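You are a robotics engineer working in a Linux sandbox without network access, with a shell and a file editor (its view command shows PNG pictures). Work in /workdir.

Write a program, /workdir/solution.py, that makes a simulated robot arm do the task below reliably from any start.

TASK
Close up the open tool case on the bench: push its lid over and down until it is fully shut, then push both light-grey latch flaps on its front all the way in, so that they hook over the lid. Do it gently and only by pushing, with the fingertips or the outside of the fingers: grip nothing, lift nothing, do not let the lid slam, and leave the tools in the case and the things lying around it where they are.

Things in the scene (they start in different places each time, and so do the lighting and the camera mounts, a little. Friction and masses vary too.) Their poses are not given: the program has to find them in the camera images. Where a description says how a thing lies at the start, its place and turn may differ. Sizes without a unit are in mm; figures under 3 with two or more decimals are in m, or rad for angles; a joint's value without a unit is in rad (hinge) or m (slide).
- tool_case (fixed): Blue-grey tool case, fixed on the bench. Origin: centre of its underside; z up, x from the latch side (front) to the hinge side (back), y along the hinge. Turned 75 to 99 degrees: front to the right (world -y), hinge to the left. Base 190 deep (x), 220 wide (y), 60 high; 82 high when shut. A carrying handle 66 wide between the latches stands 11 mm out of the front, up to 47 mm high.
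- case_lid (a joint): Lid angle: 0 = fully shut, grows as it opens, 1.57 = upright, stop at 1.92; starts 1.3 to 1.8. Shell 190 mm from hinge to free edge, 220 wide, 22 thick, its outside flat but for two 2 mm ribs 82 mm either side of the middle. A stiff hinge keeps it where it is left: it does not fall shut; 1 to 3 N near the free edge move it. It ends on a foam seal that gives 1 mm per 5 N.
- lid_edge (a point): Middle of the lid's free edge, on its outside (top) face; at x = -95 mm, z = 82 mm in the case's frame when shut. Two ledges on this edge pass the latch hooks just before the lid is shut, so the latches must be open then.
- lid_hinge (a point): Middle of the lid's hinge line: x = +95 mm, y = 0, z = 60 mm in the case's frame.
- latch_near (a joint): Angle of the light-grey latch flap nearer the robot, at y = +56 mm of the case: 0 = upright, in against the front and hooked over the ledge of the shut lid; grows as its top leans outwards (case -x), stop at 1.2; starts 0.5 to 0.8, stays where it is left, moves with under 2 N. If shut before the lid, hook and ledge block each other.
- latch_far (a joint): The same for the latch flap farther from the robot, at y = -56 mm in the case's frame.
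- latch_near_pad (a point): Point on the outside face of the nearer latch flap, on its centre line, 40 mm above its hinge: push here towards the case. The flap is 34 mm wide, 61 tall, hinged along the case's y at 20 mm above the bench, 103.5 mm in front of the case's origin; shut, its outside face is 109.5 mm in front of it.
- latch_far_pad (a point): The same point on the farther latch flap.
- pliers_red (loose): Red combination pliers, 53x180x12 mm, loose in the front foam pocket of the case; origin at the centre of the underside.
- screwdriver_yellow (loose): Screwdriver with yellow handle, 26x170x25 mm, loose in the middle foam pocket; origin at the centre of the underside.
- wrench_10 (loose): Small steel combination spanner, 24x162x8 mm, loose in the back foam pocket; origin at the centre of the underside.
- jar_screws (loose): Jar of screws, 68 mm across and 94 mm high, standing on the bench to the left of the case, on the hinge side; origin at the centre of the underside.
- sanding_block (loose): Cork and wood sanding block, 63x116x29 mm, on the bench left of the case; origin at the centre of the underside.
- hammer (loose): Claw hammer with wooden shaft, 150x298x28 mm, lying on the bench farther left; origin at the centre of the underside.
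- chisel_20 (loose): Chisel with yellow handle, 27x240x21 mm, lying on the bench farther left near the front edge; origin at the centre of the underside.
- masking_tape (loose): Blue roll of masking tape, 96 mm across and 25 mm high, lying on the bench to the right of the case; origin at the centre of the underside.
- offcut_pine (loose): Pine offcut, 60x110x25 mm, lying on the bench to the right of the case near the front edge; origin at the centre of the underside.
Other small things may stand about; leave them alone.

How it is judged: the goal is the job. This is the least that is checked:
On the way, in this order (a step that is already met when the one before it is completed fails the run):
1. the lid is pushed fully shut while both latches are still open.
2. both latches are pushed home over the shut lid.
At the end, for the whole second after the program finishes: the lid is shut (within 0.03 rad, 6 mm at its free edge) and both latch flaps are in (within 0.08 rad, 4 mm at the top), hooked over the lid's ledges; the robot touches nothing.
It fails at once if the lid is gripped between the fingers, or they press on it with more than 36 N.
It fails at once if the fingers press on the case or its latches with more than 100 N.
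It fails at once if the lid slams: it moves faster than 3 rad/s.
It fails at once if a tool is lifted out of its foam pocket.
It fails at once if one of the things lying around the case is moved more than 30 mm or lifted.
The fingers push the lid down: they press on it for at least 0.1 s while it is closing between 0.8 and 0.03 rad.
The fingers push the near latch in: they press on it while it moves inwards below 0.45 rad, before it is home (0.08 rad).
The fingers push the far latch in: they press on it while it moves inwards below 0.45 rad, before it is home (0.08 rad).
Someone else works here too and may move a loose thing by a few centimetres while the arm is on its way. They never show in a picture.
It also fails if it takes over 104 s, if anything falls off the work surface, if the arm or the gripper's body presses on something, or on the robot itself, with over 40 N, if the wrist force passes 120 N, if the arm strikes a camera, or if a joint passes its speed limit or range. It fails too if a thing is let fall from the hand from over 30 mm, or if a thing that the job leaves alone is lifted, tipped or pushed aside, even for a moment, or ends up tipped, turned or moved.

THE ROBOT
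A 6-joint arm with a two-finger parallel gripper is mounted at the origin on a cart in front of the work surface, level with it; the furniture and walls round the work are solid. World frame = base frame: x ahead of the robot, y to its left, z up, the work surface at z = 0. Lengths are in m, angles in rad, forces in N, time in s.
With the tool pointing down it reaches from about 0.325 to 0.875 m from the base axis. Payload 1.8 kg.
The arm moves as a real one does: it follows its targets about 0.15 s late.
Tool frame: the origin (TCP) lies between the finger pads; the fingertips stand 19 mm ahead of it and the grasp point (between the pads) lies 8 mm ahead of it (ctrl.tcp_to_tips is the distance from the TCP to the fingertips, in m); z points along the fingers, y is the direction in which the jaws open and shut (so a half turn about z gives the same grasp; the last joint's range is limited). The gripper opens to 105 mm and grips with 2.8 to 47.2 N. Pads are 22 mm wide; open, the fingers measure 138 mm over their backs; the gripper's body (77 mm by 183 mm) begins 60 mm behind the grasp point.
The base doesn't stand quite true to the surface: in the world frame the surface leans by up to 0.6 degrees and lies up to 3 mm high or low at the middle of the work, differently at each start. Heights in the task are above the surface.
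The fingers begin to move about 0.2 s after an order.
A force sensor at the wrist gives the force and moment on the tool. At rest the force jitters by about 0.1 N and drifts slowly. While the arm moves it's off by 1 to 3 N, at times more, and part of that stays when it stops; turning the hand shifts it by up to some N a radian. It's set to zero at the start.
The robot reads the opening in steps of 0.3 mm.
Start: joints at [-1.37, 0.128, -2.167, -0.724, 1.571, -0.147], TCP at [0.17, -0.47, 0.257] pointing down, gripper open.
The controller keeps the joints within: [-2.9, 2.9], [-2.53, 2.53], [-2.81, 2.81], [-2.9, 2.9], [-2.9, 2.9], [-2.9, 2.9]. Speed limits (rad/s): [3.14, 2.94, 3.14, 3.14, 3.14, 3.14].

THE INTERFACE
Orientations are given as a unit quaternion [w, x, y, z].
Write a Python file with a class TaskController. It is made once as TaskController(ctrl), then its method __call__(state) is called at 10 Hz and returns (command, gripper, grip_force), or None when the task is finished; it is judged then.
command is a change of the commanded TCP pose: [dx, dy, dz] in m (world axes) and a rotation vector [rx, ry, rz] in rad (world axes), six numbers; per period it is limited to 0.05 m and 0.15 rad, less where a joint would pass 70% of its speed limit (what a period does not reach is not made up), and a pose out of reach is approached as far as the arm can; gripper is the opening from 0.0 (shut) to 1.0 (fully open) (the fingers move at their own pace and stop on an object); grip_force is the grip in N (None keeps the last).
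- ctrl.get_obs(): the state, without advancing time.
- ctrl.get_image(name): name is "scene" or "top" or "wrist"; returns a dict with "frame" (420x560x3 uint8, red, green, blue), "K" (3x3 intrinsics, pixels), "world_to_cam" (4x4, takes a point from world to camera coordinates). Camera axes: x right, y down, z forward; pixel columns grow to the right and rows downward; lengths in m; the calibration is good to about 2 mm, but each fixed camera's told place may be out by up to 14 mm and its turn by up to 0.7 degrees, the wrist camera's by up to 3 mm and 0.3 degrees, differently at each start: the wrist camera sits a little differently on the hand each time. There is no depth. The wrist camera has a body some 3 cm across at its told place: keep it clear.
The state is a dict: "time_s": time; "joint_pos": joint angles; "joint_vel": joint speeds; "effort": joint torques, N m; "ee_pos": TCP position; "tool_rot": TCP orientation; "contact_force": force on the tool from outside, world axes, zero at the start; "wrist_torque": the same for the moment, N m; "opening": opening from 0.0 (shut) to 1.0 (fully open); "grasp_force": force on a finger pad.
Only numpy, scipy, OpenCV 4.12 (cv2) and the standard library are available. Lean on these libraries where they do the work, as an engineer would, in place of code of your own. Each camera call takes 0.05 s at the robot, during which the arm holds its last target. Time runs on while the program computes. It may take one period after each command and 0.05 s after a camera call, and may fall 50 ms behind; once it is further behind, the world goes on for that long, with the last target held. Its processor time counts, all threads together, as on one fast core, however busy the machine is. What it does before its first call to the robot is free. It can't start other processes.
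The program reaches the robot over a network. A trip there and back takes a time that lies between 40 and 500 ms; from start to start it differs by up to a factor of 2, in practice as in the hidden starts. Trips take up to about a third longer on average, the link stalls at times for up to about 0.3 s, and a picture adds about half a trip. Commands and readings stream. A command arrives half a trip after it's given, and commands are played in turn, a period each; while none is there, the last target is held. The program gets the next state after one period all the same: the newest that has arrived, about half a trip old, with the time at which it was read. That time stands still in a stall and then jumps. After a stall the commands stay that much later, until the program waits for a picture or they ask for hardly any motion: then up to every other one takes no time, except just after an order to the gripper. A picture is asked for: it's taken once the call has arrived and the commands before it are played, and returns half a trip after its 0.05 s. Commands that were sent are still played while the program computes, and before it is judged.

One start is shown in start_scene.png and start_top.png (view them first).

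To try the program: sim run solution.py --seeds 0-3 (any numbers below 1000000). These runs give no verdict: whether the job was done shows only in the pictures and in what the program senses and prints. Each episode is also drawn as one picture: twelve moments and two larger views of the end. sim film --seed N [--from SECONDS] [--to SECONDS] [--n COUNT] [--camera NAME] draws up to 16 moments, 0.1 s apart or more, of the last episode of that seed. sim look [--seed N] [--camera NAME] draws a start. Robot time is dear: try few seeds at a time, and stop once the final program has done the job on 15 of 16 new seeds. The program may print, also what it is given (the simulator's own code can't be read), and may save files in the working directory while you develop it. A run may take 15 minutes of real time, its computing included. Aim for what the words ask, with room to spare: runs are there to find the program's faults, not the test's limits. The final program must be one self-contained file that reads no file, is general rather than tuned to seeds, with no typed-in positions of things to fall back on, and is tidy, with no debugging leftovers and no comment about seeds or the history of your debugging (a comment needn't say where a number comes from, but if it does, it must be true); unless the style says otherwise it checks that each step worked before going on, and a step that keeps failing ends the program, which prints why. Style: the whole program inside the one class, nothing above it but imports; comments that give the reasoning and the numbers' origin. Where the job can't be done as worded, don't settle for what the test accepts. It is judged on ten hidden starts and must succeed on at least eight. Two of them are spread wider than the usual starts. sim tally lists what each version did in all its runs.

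View /workdir/start_scene.png

View /workdir/start_top.png

```bash
cd /workdir; ls -la; sim --help; sim run --help; sim look --help; sim film --help; nproc; python3 -c "import scipy, numpy, cv2; print(scipy.__version__, numpy.__version__, cv2.__version__)"
```

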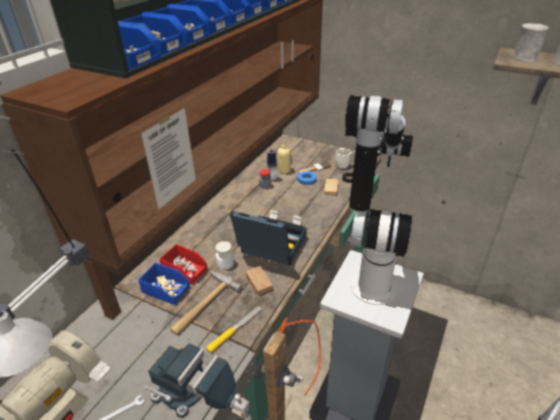

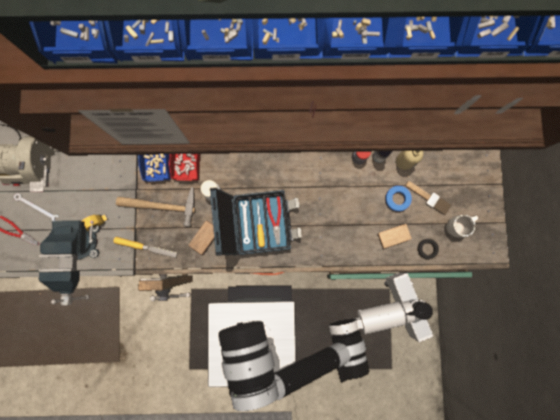

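```text
total 624
drwxr-xr-x  3 agent agent   4096 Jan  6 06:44 .
drwxr-xr-x 23 root  root    4096 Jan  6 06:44 ..
drwxr-xr-x  2 agent agent   4096 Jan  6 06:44 pics
-rw-r--r--  1 agent agent 297910 Jan  1  1970 start_scene.png
-rw-r--r--  1 agent agent 327320 Jan  1  1970 start_top.png
usage: sim [-h] {run,look,film,tally} ...

positional arguments:
  {run,look,film,tally}

options:
  -h, --help            show this help message and exit
usage: sim run [-h] [--seeds SEEDS] [--film] program

positional arguments:
  program

options:
  -h, --help     show this help message and exit
  --seeds SEEDS
  --film
usage: sim look [-h] [--seed SEED] [--camera CAMERA]

options:
  -h, --help       show this help message and exit
  --seed SEED
  --camera CAMERA
usage: sim film [-h] [--seed SEED] [--from START] [--to STOP] [--n N]
                [--camera CAMERA]

options:
  -h, --help       show this help message and exit
  --seed SEED
  --from START
  --to STOP
  --n N
  --camera CAMERA
4
1.16.1 2.3.5 4.12.0
```

```bash
cd /workdir; sim look --seed 1; sim look --seed 2 --camera wrist; sim look --seed 3 --camera top; sim tally; ls pics
python3 -c "
import cv2
a=cv2.imread('start_top.png')[150:290,170:340];b=cv2.imread('start_scene.png')[170:310,190:360]
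cv2.imwrite('pics/z.png',cv2.resize(cv2.hconcat([a,b]),None,fx=5,fy=5,interpolation=cv2.INTER_CUBIC))"
```

View /workdir/pics/z.png

```text
picture: /workdir/pics/look_1.png
picture: /workdir/pics/look_2.png
picture: /workdir/pics/look_3.png
no runs yet
look_1.png
look_2.png
look_3.png
```

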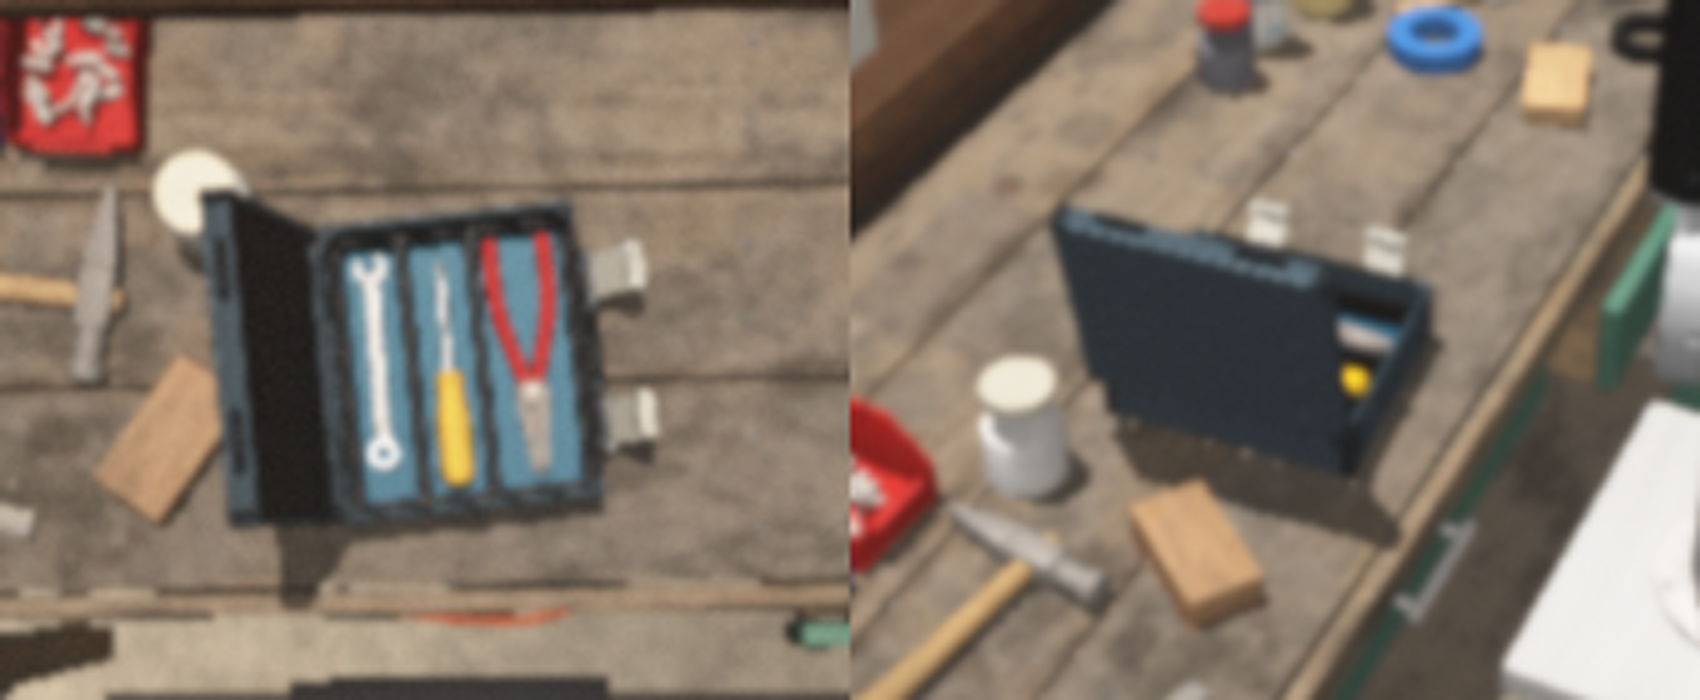

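View /workdir/pics/look_1.png

View /workdir/pics/look_2.png

View /workdir/pics/look_3.png

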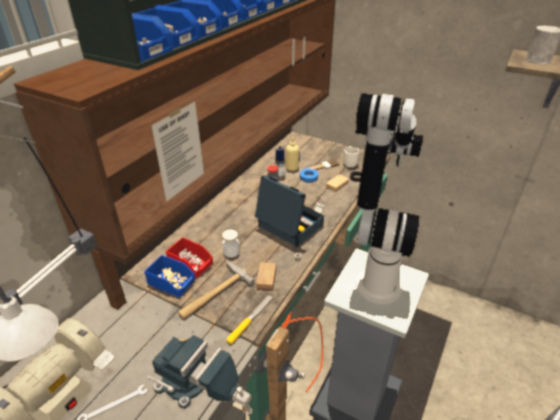

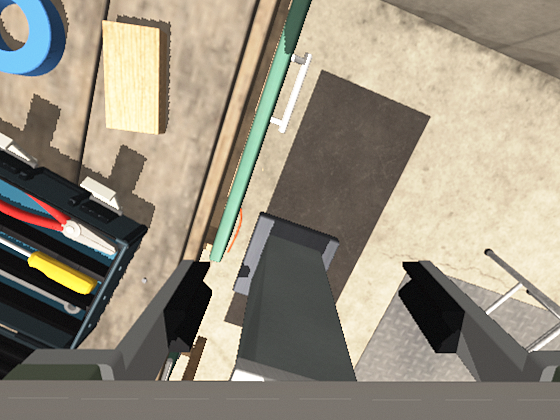

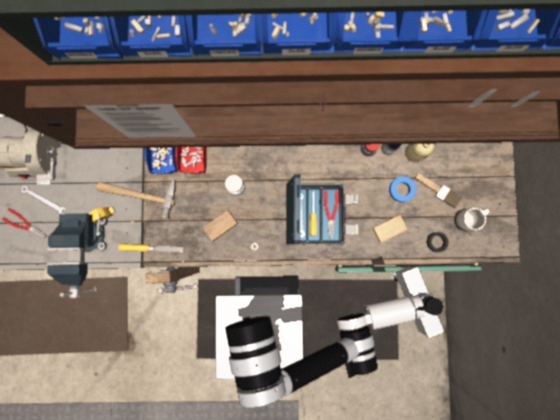

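```bash
cd /workdir; mkdir -p dev data; cat > dev/probe0.py <<'E'
import numpy as np, pickle, time, os
class TaskController:
    def __init__(s, ctrl):
        s.c=ctrl
        print([a for a in dir(ctrl) if not a.startswith('_')], ctrl.tcp_to_tips)
    def __call__(s, st):
        d={'st':st}
        for n in ('top','scene','wrist'):
            d[n]=s.c.get_image(n); print(n, s.c.get_obs()['time_s'], list(d[n].keys()))
        print(st)
        i=0
        while os.path.exists(f'/workdir/data/p0_{i}.pkl'): i+=1
        pickle.dump(d,open(f'/workdir/data/p0_{i}.pkl','wb'))
        return None
E
sim run dev/probe0.py --seeds 0-5; ls data pics
```

```text
seed 0: ran (2.58 s)
  peaks (forces smoothed over 0.04 s; joint_speed as a share of its limit): {'wrist_N': 0.01, 'joint_speed': 0.0}
  printed:
    ['MotionError', 'get_image', 'get_obs', 'tcp_to_tips'] 0.019
    top 0.3 ['frame', 'K', 'world_to_cam']
    scene 0.725 ['frame', 'K', 'world_to_cam']
    wrist 1.1583 ['frame', 'K', 'world_to_cam']
    {'time_s': 0.0, 'joint_pos': array([-1.36970172,  0.12880102, -2.16788934, -0.72374008,  1.57080125,
           -0.14670819]), 'joint_vel': array([ 0.00041713, -0.00019   , -0.00039357, -0.00040375, -0.00055026,
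           -0.00011361]), 'effort': array([-2.46363494e-02, -2.53451092e+01,  1.27284322e+01, -3.32073923e+00,
           -7.21980774e-03,  1.12099160e-02]), 'ee_pos': array([ 0.17031938, -0.46953681,  0.25658662]), 'tool_rot': array([-7.42333483e-04,  8.18789178e-01, -5.74093305e-01, -7.80268950e-04]), 'contact_force': array([0., 0., 0.]), 'wrist_torque': array([-5.18391453e-05, -7.29393336e-04,  4.41217614e-04]), 'grasp_force': 0.0, 'opening': 1.0011389521640093}
seed 1: ran (2.46 s)
  peaks (forces smoothed over 0.04 s; joint_speed as a share of its limit): {'wrist_N': 0.01, 'joint_speed': 0.0}
  printed:
    ['MotionError', 'get_image', 'get_obs', 'tcp_to_tips'] 0.019
    top 0.275 ['frame', 'K', 'world_to_cam']
    scene 0.6667 ['frame', 'K', 'world_to_cam']
    wrist 1.05 ['frame', 'K', 'world_to_cam']
    {'time_s': 0.0, 'joint_pos': array([-1.36970417,  0.12880849, -2.16789229, -0.72374402,  1.57079789,
           -0.14669799]), 'joint_vel': array([-0.00033746,  0.00013656, -0.0004269 ,  0.00042977,  0.00103135,
            0.00017015]), 'effort': array([  0.16362317, -16.69272134,  12.7030735 ,  -3.31300183,
             0.03217354,   0.02642661]), 'ee_pos': array([ 0.17031746, -0.46953678,  0.25658242]), 'tool_rot': array([-7.43341135e-04,  8.18785544e-01, -5.74098480e-01, -7.83781931e-04]), 'contact_force': array([0., 0., 0.]), 'wrist_torque': array([0.00845408, 0.00563573, 0.00318559]), 'grasp_force': 0.0, 'opening': 1.0011389521640093}
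seed 2: ran (2.63 s)
  peaks (forces smoothed over 0.04 s; joint_speed as a share of its limit): {'wrist_N': 0.01, 'joint_speed': 0.0}
  printed:
    ['MotionError', 'get_image', 'get_obs', 'tcp_to_tips'] 0.019
    top 0.3083 ['frame', 'K', 'world_to_cam']
    scene 0.75 ['frame', 'K', 'world_to_cam']
    wrist 1.2 ['frame', 'K', 'world_to_cam']
    {'time_s': 0.0, 'joint_pos': array([-1.36969094,  0.12880407, -2.16789302, -0.72374039,  1.57079883,
           -0.14669425]), 'joint_vel': array([-4.92798497e-05,  4.00445741e-05, -1.94545297e-04,  5.87339360e-04,
            1.46306826e-04, -4.98430814e-04]), 'effort': array([-6.48147043e-02, -1.66067196e+01,  1.27357571e+01, -3.32156770e+00,
           -6.50894909e-03, -2.04529567e-02]), 'ee_pos': array([ 0.17032367, -0.46953359,  0.25658355]), 'tool_rot': array([-7.43650460e-04,  8.18788266e-01, -5.74094599e-01, -7.83437215e-04]), 'contact_force': array([0., 0., 0.]), 'wrist_torque': array([-0.00012978,  0.00122819,  0.00092617]), 'grasp_force': 0.0, 'opening': 1.0011389521640093}
seed 3: ran (2.75 s)
  peaks (forces smoothed over 0.04 s; joint_speed as a share of its limit): {'wrist_N': 0.01, 'joint_speed': 0.0}
  printed:
    ['MotionError', 'get_image', 'get_obs', 'tcp_to_tips'] 0.019
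    top 0.3417 ['frame', 'K', 'world_to_cam']
    scene 0.8167 ['frame', 'K', 'world_to_cam']
    wrist 1.3083 ['frame', 'K', 'world_to_cam']
    {'time_s': 0.0, 'joint_pos': array([-1.36969154,  0.12880814, -2.16789316, -0.7237413 ,  1.57081216,
           -0.1467    ]), 'joint_vel': array([-3.54613824e-04,  1.36167364e-04,  7.16865827e-04, -8.90949810e-05,
           -2.43051269e-04, -1.15398321e-04]), 'effort': array([-1.77798323e-01, -1.67648223e+01,  1.26786264e+01, -3.28564408e+00,
            8.43195441e-04, -4.20981666e-03]), 'ee_pos': array([ 0.17032597, -0.4695332 ,  0.25658165]), 'tool_rot': array([-7.49632056e-04,  8.18789737e-01, -5.74092497e-01, -7.80057091e-04]), 'contact_force': array([0., 0., 0.]), 'wrist_torque': array([-0.00665543,  0.00104242,  0.0050736 ]), 'grasp_force': 0.0, 'opening': 1.0011389521640093}
seed 4: ran (2.93 s)
  peaks (forces smoothed over 0.04 s; joint_speed as a share of its limit): {'wrist_N': 0.01, 'joint_speed': 0.0}
  printed:
    ['MotionError', 'get_image', 'get_obs', 'tcp_to_tips'] 0.019
    top 0.375 ['frame', 'K', 'world_to_cam']
    scene 0.9333 ['frame', 'K', 'world_to_cam']
    wrist 1.4667 ['frame', 'K', 'world_to_cam']
    {'time_s': 0.0, 'joint_pos': array([-1.36970227,  0.12881014, -2.1678895 , -0.72373767,  1.57079966,
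           -0.14670015]), 'joint_vel': array([ 2.74683043e-05,  1.46411423e-04, -3.15063796e-04, -7.88339651e-04,
           -4.81257791e-04,  1.54223173e-04]), 'effort': array([ 1.26335901e-01, -1.67748963e+01,  1.26665442e+01, -3.30522204e+00,
           -2.36534684e-02, -1.53989481e-02]), 'ee_pos': array([ 0.17031867, -0.46953625,  0.25658155]), 'tool_rot': array([-7.45774936e-04,  8.18786707e-01, -5.74096818e-01, -7.85064517e-04]), 'contact_force': array([0., 0., 0.]), 'wrist_torque': array([ 0.00118062, -0.00220815,  0.01033308]), 'grasp_force': 0.0, 'opening': 1.0011389521640093}
seed 5: ran (2.44 s)
  peaks (forces smoothed over 0.04 s; joint_speed as a share of its limit): {'wrist_N': 0.01, 'joint_speed': 0.0}
  printed:
    ['MotionError', 'get_image', 'get_obs', 'tcp_to_tips'] 0.019
    top 0.275 ['frame', 'K', 'world_to_cam']
    scene 0.65 ['frame', 'K', 'world_to_cam']
    wrist 1.0333 ['frame', 'K', 'world_to_cam']
    {'time_s': 0.0, 'joint_pos': array([-1.36969483,  0.12879786, -2.16789649, -0.72374704,  1.57080415,
           -0.14670538]), 'joint_vel': array([ 1.99587092e-04,  8.14221626e-04, -3.98871111e-05, -4.63645088e-04,
            4.49754668e-05, -2.32747862e-04]), 'effort': array([-5.51209147e-02, -1.66380664e+01,  1.27189394e+01, -3.29942794e+00,
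           -3.80436460e-02,  1.31307594e-02]), 'ee_pos': array([ 0.17032287, -0.46953405,  0.25658642]), 'tool_rot': array([-7.42367329e-04,  8.18790345e-01, -5.74091643e-01, -7.78198612e-04]), 'contact_force': array([0., 0., 0.]), 'wrist_torque': array([-0.00994446, -0.00349758, -0.0008484 ]), 'grasp_force': 0.0, 'opening': 1.0011389521640093}
6 run
data:
p0_0.pkl
p0_1.pkl
p0_2.pkl
p0_3.pkl
p0_4.pkl
p0_5.pkl

pics:
look_1.png
look_2.png
look_3.png
z.png
```

```bash
cd /workdir; cat > dev/v0.py <<'E'
import pickle,numpy as np,cv2
from scipy.spatial.transform import Rotation as R
np.set_printoptions(precision=4,suppress=True)
rows=[]
for i in range(6):
    d=pickle.load(open(f'data/p0_{i}.pkl','rb'))
    st=d['st'];q=st['tool_rot'];Rt=R.from_quat([*q[1:],q[0]]).as_matrix()
    for n in('top','scene','wrist'):
        T=np.linalg.inv(d[n]['world_to_cam'])
        if i<2: print(n,d[n]['K'].ravel(),'\n',T)
        if n=='wrist': print('in tool',Rt.T@(T[:3,3]-st['ee_pos']),(Rt.T@T[:3,:3]).ravel())
    rows.append(cv2.hconcat([d[n]['frame'][...,::-1] for n in('top','scene','wrist')]))
print(Rt)
cv2.imwrite('pics/a.png',cv2.vconcat(rows[:3]));cv2.imwrite('pics/b.png',cv2.vconcat(rows[3:]))
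E
python3 dev/v0.py
```

View /workdir/pics/a.png

View /workdir/pics/b.png

```text
top [406.0019   0.     279.4088   0.     406.0019 213.6916   0.       0.
   1.    ] 
 [[-0.019  -0.9978  0.064   0.3362]
 [-0.9998  0.0189 -0.0015 -0.0802]
 [ 0.0003 -0.064  -0.9979  1.5101]
 [ 0.      0.      0.      1.    ]]
scene [429.1302   0.     278.6674   0.     429.1302 205.6514   0.       0.
   1.    ] 
 [[-0.8726 -0.2939  0.3901 -0.2036]
 [-0.4884  0.5238 -0.6979  1.1516]
 [ 0.0008 -0.7995 -0.6006  1.1967]
 [ 0.      0.      0.      1.    ]]
wrist [310.4713   0.     281.8202   0.     310.4713 213.9553   0.       0.
   1.    ] 
 [[-0.9404 -0.3232 -0.106   0.2117]
 [-0.3401  0.8951  0.2883 -0.5453]
 [ 0.0017  0.3071 -0.9517  0.3906]
 [ 0.      0.      0.      1.    ]]
in tool [ 0.0851 -0.0132 -0.1342] [-0.0008 -0.9523 -0.3051  1.     -0.0013  0.0017 -0.002  -0.3051  0.9523]
top [406.0019   0.     279.4088   0.     406.0019 213.6916   0.       0.
   1.    ] 
 [[-0.0122 -0.9959  0.0893  0.316 ]
 [-0.9999  0.0123  0.0008 -0.0968]
 [-0.0019 -0.0893 -0.996   1.5367]
 [ 0.      0.      0.      1.    ]]
scene [429.1302   0.     278.6674   0.     429.1302 205.6514   0.       0.
   1.    ] 
 [[-0.8681 -0.2982  0.3967 -0.2401]
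 [-0.4962  0.5086 -0.7036  1.1464]
 [ 0.008  -0.8077 -0.5895  1.197 ]
 [ 0.      0.      0.      1.    ]]
wrist [310.4713   0.     281.8202   0.     310.4713 213.9553   0.       0.
   1.    ] 
 [[-0.9404 -0.3232 -0.106   0.2117]
 [-0.3401  0.8951  0.2883 -0.5453]
 [ 0.0017  0.3071 -0.9517  0.3906]
 [ 0.      0.      0.      1.    ]]
in tool [ 0.0851 -0.0132 -0.1342] [-0.0008 -0.9523 -0.3051  1.     -0.0013  0.0017 -0.002  -0.3051  0.9523]
in tool [ 0.0851 -0.0132 -0.1342] [-0.0008 -0.9523 -0.3051  1.     -0.0013  0.0017 -0.002  -0.3051  0.9523]
in tool [ 0.0851 -0.0132 -0.1341] [-0.0008 -0.9523 -0.3051  1.     -0.0013  0.0017 -0.002  -0.3051  0.9523]
in tool [ 0.0851 -0.0132 -0.1342] [-0.0008 -0.9523 -0.3051  1.     -0.0013  0.0017 -0.002  -0.3051  0.9523]
in tool [ 0.0851 -0.0132 -0.1342] [-0.0008 -0.9523 -0.3051  1.     -0.0013  0.0017 -0.002  -0.3051  0.9523]
[[ 0.3408 -0.9401 -0.0004]
 [-0.9401 -0.3408  0.0021]
 [-0.0021 -0.0003 -1.    ]]
```

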